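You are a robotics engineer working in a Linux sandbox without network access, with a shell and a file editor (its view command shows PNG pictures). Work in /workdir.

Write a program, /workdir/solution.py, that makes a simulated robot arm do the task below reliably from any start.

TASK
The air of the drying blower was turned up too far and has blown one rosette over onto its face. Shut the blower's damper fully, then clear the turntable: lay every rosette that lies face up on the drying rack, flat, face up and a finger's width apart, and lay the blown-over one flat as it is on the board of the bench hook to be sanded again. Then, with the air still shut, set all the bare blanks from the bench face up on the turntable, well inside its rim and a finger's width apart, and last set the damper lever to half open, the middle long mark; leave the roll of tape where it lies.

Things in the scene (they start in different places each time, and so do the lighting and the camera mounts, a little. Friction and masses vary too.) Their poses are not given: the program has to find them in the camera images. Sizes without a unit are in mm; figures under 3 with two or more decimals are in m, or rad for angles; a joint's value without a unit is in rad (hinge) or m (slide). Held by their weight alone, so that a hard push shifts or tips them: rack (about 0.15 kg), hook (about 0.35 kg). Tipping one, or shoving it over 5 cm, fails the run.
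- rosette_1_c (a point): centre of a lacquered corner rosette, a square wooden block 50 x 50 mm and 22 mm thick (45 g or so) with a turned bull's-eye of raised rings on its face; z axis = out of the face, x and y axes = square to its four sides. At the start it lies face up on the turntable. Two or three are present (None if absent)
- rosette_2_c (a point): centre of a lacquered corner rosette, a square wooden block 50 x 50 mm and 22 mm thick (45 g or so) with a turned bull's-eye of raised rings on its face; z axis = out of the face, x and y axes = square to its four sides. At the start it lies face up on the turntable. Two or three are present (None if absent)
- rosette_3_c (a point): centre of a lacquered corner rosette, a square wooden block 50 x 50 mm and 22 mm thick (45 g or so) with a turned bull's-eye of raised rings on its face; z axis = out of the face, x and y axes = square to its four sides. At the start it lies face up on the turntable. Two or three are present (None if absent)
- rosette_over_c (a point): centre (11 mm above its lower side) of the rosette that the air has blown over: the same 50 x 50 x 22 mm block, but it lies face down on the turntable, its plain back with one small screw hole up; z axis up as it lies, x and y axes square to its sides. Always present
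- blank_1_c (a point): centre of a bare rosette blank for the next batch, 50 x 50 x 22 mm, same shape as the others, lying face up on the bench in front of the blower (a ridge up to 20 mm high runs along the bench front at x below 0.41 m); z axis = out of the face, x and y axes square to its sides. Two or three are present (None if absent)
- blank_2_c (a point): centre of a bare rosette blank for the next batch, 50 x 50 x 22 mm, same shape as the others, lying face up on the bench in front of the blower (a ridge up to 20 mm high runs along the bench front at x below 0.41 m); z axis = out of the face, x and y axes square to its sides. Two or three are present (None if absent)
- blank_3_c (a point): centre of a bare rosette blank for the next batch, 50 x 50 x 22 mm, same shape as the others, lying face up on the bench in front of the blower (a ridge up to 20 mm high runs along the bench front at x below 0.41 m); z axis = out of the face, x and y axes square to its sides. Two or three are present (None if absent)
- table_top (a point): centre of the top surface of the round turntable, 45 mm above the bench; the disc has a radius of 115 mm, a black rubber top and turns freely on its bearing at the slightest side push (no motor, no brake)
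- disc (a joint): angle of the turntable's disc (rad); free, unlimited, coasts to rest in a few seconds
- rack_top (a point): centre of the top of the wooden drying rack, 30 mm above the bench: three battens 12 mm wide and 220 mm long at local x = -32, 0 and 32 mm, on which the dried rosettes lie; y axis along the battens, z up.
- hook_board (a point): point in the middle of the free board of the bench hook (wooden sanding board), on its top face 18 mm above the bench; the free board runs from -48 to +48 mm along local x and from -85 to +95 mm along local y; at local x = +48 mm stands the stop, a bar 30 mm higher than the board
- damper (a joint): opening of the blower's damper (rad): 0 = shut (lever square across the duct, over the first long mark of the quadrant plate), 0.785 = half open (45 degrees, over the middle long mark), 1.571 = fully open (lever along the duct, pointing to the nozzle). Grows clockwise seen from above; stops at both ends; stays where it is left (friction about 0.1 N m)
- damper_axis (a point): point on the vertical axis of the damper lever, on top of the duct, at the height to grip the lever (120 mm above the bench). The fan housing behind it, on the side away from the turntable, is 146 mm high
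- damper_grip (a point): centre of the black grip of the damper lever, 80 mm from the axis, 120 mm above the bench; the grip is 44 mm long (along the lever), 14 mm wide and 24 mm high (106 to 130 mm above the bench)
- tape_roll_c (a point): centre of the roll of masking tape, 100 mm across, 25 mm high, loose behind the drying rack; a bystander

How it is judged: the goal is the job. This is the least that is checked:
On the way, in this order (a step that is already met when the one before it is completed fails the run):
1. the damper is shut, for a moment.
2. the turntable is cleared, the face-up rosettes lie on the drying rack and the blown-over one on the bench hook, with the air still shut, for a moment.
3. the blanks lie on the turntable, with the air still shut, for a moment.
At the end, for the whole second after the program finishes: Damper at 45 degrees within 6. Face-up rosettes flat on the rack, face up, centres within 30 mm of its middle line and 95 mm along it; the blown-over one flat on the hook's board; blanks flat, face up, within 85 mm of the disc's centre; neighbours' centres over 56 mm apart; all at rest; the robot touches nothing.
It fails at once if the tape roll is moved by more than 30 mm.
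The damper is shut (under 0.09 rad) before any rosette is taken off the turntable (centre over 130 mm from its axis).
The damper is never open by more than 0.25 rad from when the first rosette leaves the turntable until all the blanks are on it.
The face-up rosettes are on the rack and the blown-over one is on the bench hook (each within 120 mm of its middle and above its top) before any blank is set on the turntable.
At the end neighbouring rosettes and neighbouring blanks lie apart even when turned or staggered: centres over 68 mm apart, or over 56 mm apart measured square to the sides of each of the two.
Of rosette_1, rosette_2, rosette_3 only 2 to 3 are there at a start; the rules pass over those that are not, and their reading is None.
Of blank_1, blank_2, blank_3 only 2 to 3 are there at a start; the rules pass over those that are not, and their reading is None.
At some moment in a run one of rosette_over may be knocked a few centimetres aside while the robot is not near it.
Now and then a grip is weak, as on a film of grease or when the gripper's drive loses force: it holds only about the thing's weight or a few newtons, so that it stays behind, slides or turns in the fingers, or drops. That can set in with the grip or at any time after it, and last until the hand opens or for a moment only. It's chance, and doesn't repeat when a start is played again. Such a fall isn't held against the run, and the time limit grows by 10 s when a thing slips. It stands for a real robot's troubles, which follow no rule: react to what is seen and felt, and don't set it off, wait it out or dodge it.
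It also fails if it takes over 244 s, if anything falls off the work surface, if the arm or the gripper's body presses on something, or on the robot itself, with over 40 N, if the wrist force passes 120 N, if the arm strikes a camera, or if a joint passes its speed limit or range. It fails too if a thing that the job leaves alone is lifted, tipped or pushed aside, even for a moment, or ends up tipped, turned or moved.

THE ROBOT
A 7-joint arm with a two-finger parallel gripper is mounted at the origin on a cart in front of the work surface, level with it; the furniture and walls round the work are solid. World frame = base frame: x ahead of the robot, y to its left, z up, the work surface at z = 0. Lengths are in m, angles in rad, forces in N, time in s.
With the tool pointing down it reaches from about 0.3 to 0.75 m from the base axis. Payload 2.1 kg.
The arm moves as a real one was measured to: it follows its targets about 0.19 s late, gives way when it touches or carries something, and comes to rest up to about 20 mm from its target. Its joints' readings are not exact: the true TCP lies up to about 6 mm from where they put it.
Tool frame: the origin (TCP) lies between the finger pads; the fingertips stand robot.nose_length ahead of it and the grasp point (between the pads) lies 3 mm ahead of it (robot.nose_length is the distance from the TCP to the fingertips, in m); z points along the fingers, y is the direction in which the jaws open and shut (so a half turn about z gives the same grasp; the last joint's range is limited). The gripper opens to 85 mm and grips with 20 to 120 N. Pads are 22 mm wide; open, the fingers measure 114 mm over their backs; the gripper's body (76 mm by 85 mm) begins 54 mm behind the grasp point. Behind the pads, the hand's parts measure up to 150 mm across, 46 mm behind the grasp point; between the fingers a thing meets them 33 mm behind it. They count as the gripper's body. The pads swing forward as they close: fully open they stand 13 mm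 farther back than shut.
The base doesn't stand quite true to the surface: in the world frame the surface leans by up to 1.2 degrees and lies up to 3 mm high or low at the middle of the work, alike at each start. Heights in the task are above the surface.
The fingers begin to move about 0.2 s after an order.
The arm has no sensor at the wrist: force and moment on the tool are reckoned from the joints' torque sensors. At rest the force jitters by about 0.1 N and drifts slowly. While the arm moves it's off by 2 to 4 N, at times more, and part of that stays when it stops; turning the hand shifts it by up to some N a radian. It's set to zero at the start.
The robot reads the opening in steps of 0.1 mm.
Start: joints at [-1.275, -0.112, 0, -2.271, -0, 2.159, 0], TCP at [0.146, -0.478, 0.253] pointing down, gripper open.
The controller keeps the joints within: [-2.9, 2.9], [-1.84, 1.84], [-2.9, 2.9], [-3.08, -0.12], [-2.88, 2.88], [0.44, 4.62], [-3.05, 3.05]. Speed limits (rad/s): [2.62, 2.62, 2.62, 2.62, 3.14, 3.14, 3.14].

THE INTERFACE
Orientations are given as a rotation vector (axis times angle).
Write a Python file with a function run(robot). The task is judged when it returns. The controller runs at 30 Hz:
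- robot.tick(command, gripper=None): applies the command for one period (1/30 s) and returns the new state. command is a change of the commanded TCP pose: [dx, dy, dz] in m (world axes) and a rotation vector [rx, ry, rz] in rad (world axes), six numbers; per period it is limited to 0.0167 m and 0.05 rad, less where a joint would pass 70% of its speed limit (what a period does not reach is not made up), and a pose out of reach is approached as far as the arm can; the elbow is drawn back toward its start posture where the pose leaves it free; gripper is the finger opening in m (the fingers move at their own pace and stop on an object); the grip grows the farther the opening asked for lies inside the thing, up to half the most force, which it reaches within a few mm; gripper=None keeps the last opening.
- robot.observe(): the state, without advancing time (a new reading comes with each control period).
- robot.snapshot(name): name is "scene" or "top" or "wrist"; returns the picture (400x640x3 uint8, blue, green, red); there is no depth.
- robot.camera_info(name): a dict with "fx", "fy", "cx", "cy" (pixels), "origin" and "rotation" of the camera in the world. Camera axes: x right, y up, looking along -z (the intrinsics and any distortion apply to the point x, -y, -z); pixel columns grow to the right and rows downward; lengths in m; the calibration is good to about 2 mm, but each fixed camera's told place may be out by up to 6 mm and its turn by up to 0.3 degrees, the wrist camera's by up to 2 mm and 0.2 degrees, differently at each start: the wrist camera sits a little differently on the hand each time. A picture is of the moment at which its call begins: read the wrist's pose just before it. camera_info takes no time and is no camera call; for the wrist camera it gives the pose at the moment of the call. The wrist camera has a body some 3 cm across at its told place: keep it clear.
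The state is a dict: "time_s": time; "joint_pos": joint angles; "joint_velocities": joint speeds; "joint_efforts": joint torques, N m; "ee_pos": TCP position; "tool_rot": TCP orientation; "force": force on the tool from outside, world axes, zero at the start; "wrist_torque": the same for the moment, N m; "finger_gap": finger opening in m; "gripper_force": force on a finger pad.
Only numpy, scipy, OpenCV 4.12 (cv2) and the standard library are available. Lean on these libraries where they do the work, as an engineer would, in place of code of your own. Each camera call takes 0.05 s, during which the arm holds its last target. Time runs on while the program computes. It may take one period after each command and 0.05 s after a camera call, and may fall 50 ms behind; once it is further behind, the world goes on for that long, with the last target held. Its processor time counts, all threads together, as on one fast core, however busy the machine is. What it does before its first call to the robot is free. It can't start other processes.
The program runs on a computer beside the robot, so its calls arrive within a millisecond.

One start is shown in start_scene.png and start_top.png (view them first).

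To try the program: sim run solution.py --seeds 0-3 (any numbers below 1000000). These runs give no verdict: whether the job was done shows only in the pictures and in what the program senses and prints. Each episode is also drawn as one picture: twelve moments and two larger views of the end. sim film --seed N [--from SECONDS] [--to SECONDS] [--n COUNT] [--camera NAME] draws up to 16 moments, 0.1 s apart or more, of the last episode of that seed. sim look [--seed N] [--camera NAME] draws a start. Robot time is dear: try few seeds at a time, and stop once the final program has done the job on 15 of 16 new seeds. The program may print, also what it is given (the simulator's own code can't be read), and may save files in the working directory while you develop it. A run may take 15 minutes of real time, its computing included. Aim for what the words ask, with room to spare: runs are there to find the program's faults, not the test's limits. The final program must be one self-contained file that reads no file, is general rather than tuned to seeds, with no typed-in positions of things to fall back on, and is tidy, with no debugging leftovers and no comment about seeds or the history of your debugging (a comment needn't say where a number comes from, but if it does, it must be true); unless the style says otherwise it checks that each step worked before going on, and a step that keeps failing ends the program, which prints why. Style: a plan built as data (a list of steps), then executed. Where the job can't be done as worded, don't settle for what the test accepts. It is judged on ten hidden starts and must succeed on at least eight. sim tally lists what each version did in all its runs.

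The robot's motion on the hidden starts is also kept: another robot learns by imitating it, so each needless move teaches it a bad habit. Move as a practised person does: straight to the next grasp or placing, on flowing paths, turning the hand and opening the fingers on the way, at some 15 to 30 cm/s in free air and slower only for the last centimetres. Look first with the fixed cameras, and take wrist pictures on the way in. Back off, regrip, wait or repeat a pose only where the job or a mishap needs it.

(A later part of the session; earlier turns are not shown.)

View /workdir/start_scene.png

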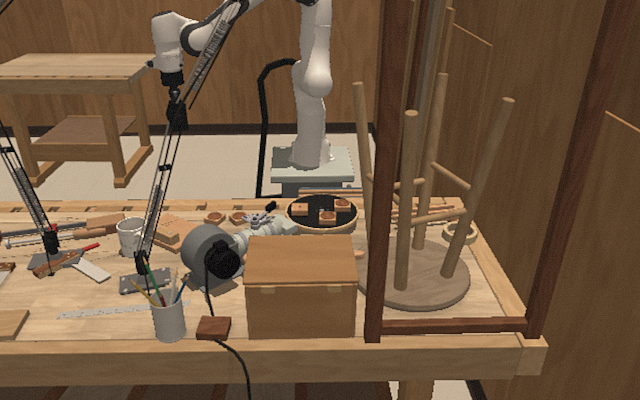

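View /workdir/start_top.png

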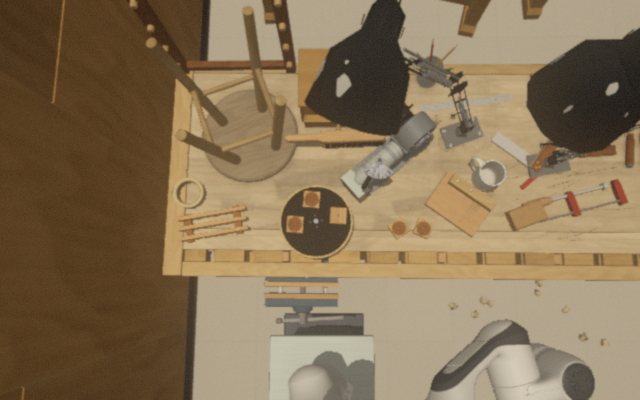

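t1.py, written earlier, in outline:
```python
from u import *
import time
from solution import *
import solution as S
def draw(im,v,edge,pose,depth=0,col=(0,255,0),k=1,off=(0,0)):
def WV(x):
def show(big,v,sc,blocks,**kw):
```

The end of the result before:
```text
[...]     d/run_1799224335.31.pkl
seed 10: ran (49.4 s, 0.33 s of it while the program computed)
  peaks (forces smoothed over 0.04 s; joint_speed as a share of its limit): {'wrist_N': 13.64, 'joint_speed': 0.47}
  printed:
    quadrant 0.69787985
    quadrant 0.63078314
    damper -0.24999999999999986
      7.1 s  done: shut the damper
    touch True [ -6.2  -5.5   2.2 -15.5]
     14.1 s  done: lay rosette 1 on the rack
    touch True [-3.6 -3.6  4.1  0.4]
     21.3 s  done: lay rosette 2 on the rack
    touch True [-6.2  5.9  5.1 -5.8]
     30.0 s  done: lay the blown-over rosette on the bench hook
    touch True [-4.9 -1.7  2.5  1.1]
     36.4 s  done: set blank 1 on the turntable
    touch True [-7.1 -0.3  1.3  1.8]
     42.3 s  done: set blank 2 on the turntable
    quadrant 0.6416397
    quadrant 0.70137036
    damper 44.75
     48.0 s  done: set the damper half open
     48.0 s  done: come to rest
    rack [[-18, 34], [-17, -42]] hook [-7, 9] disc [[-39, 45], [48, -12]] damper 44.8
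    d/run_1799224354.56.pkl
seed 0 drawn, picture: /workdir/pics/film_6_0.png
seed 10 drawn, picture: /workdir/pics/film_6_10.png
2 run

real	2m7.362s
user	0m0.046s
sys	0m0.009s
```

```bash
cd /workdir; cat > v.py <<'E'
from t1 import *
import sys
log,sh=pickle.load(open(sys.argv[1],'rb'))
T=np.array([l[3]['time_s'] for l in log]);P=np.array([l[0] for l in log]);E=np.array([l[1] for l in log]);TR=np.array([l[2] for l in log])
a,b=(float(sys.argv[2]),float(sys.argv[3])) if len(sys.argv)>3 else (0,999)
m=(T>=a)&(T<=b); D=np.vstack([P[:1].repeat(7,0),P[:-7]])
plot([('speed',np.linalg.norm(np.gradient(E[:,:3],T,axis=0),axis=1)[m]),('z',np.c_[P[:,2],E[:,2]][m]),('y,yaw',np.c_[E[:,1]*3,E[:,3]][m]),('err',np.clip(1000*(E-D)[m,:3],-15,15)),('trim',1000*TR[m,:3]),('F',np.array([l[3]['force'] for l in log])[m]),('gap,force',np.array([(l[3]['finger_gap']*1000,l[3]['gripper_force']) for l in log])[m])],'m1.png',h=170,w=1900)
o=[]
for x in sh:
    if x[0]=='wrist' and a<=x[1]['time_s']<=b:
        im=cv2.resize(x[3],(480,300),interpolation=cv2.INTER_AREA); cv2.putText(im,f"{x[1]['time_s']:.1f}",(5,20),0,.6,(0,255,0),2); o.append(im)
o=o[:24]; o+=[0*o[0]]*(-len(o)%4)
cv2.imwrite('m0.png',np.vstack([np.hstack(o[i:i+4]) for i in range(0,len(o),4)]))
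E
python3 v.py d/run_1799224335.31.pkl
```

View /workdir/m0.png

View /workdir/m1.png

View /workdir/pics/film_6_10.png

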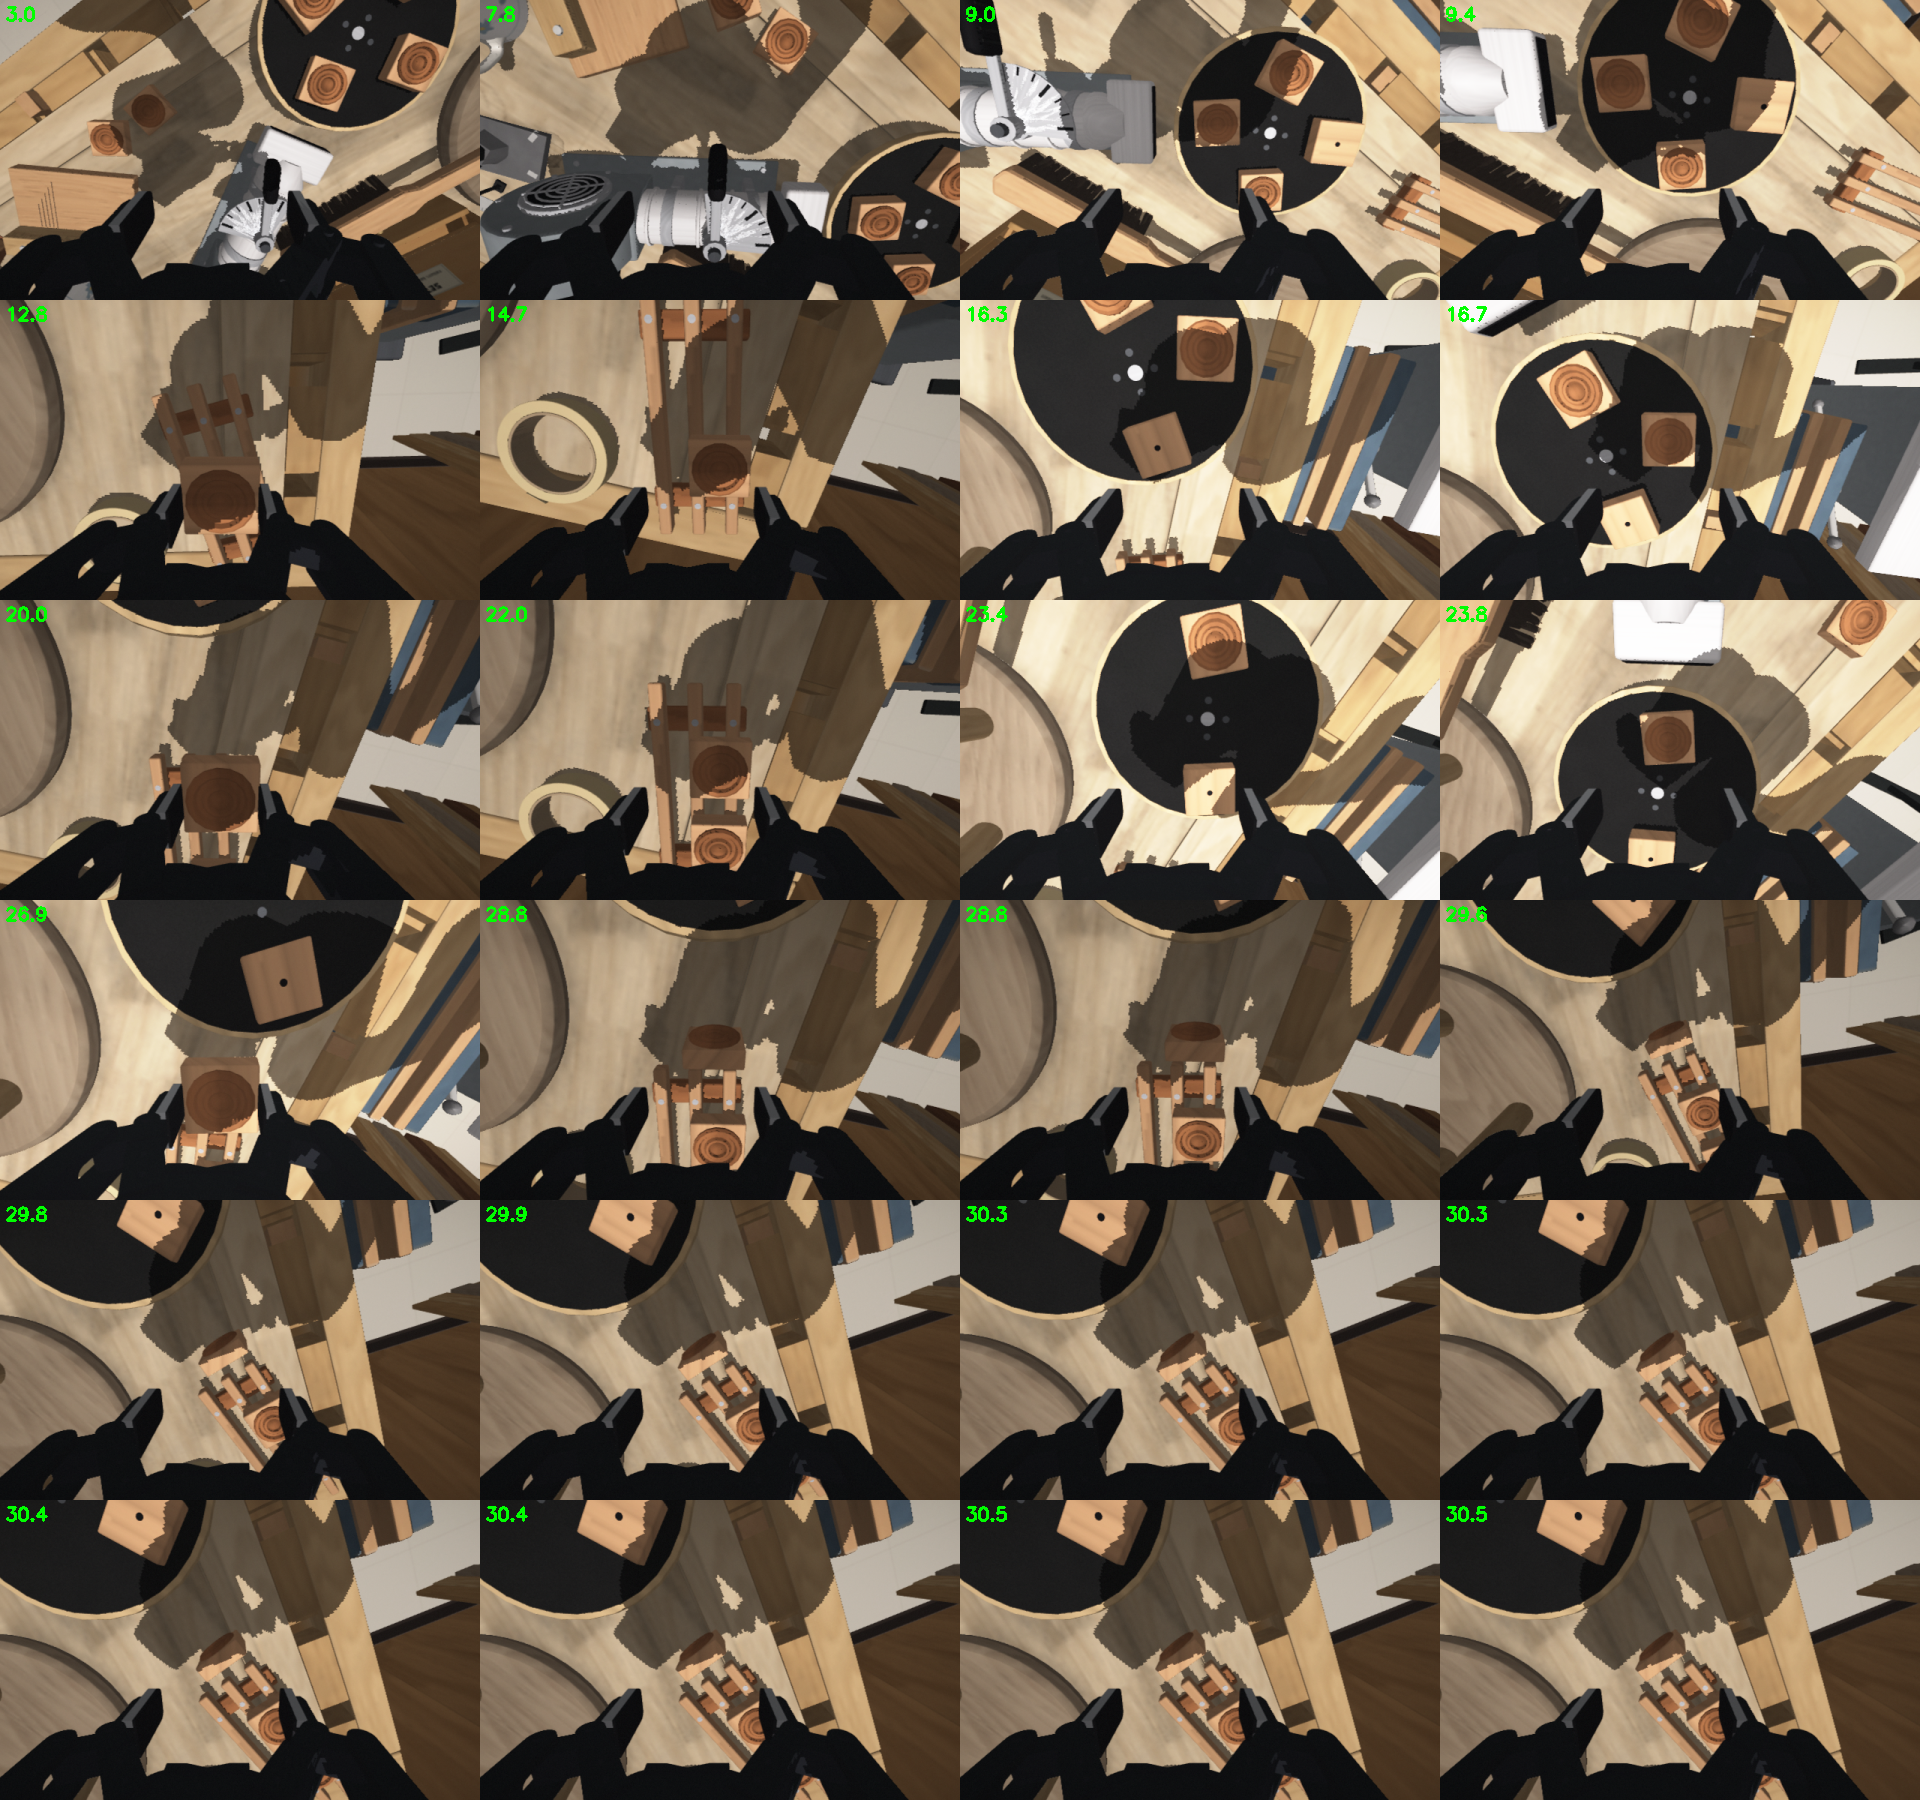

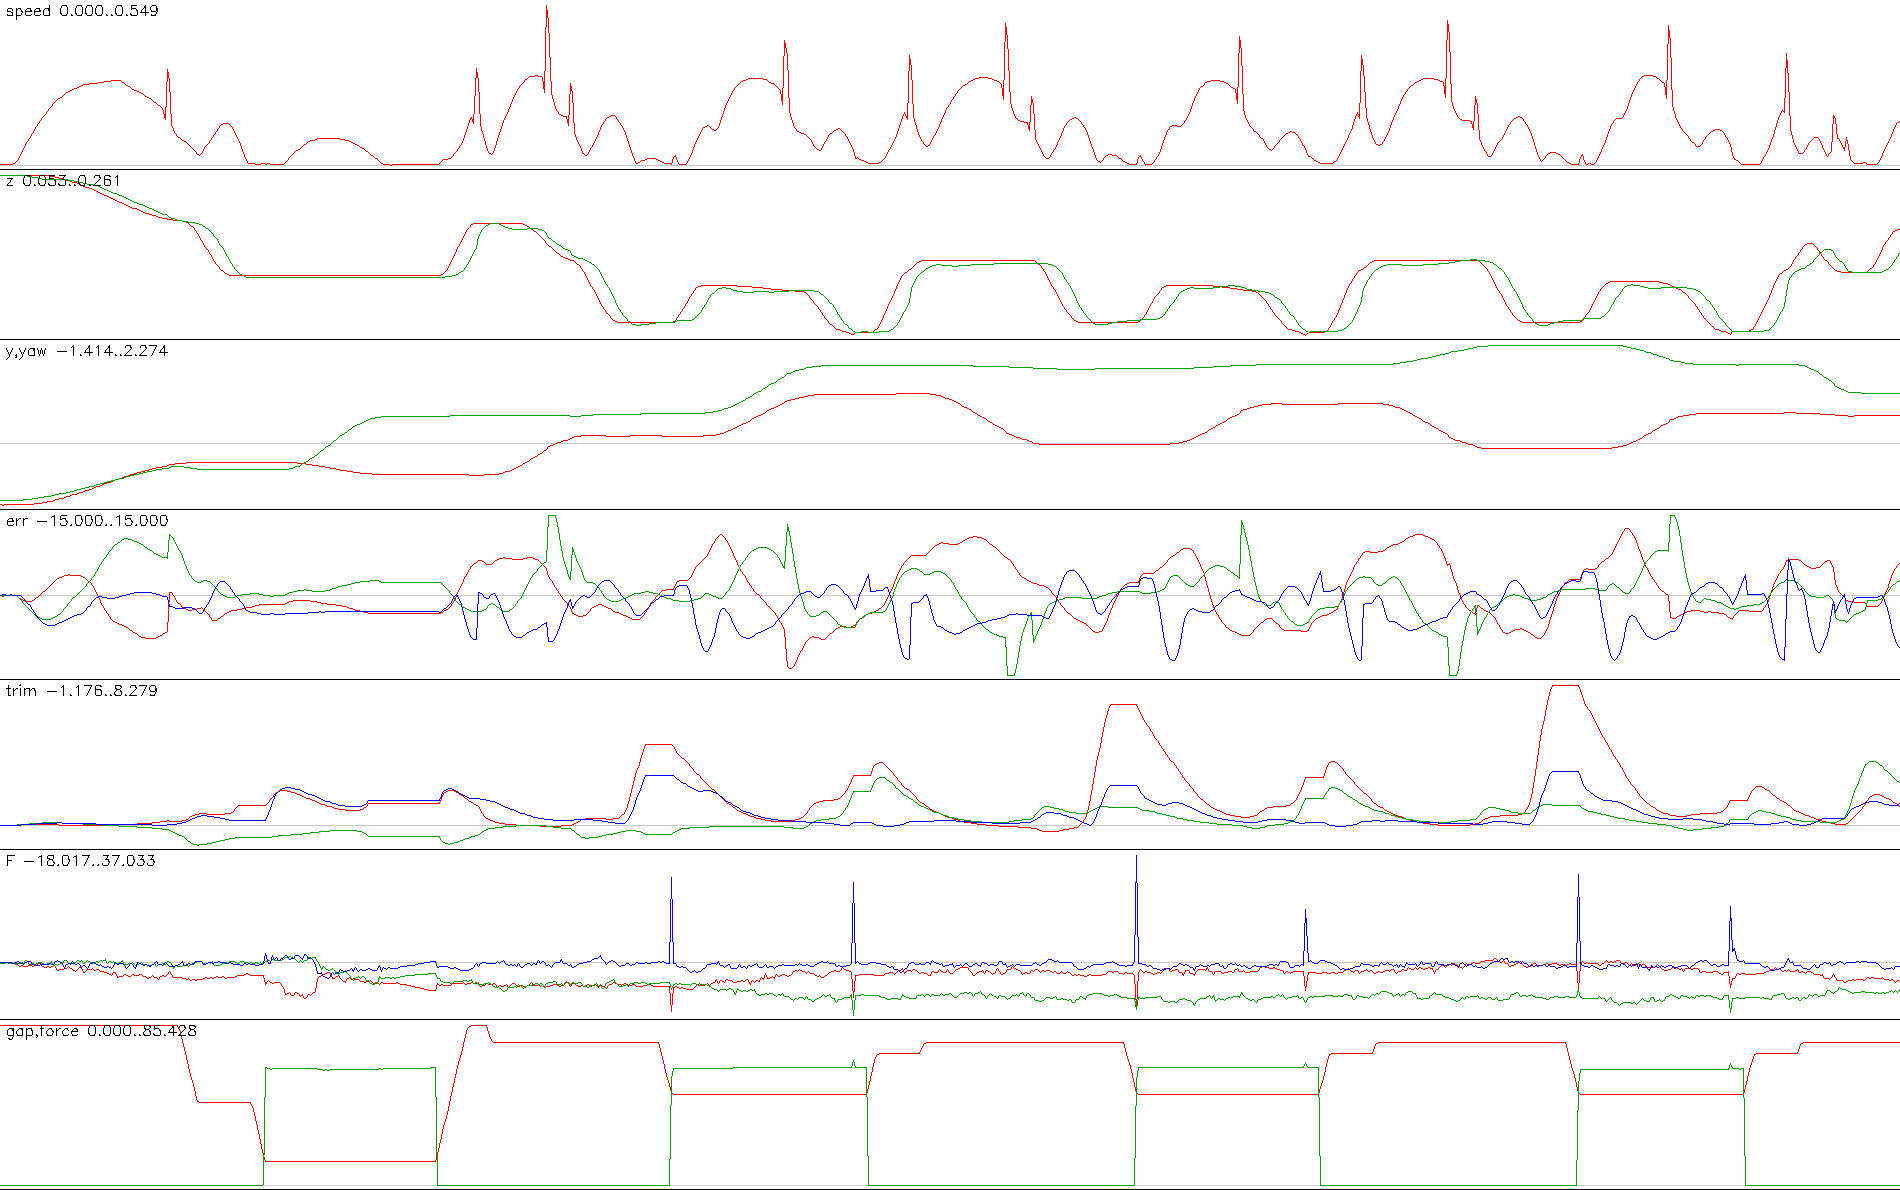

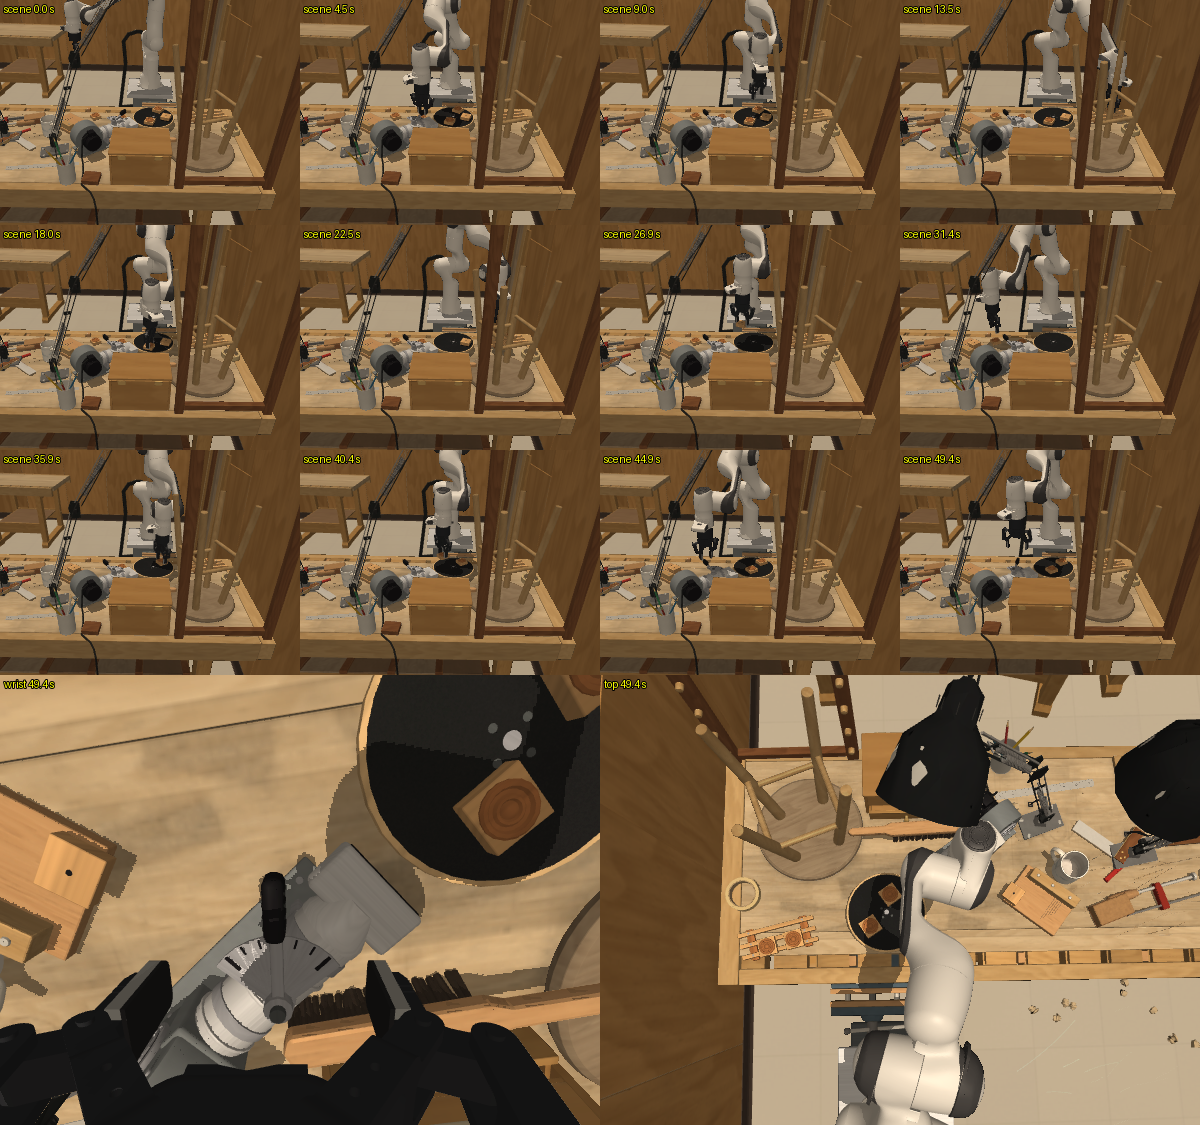

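```bash
cd /workdir; python3 v.py d/run_1799224354.56.pkl 22 50; sim film --seed 10 --from 29 --to 44 --n 16 --camera top
```

View /workdir/m0.png

```text
picture: /workdir/pics/part_0_10.png
```

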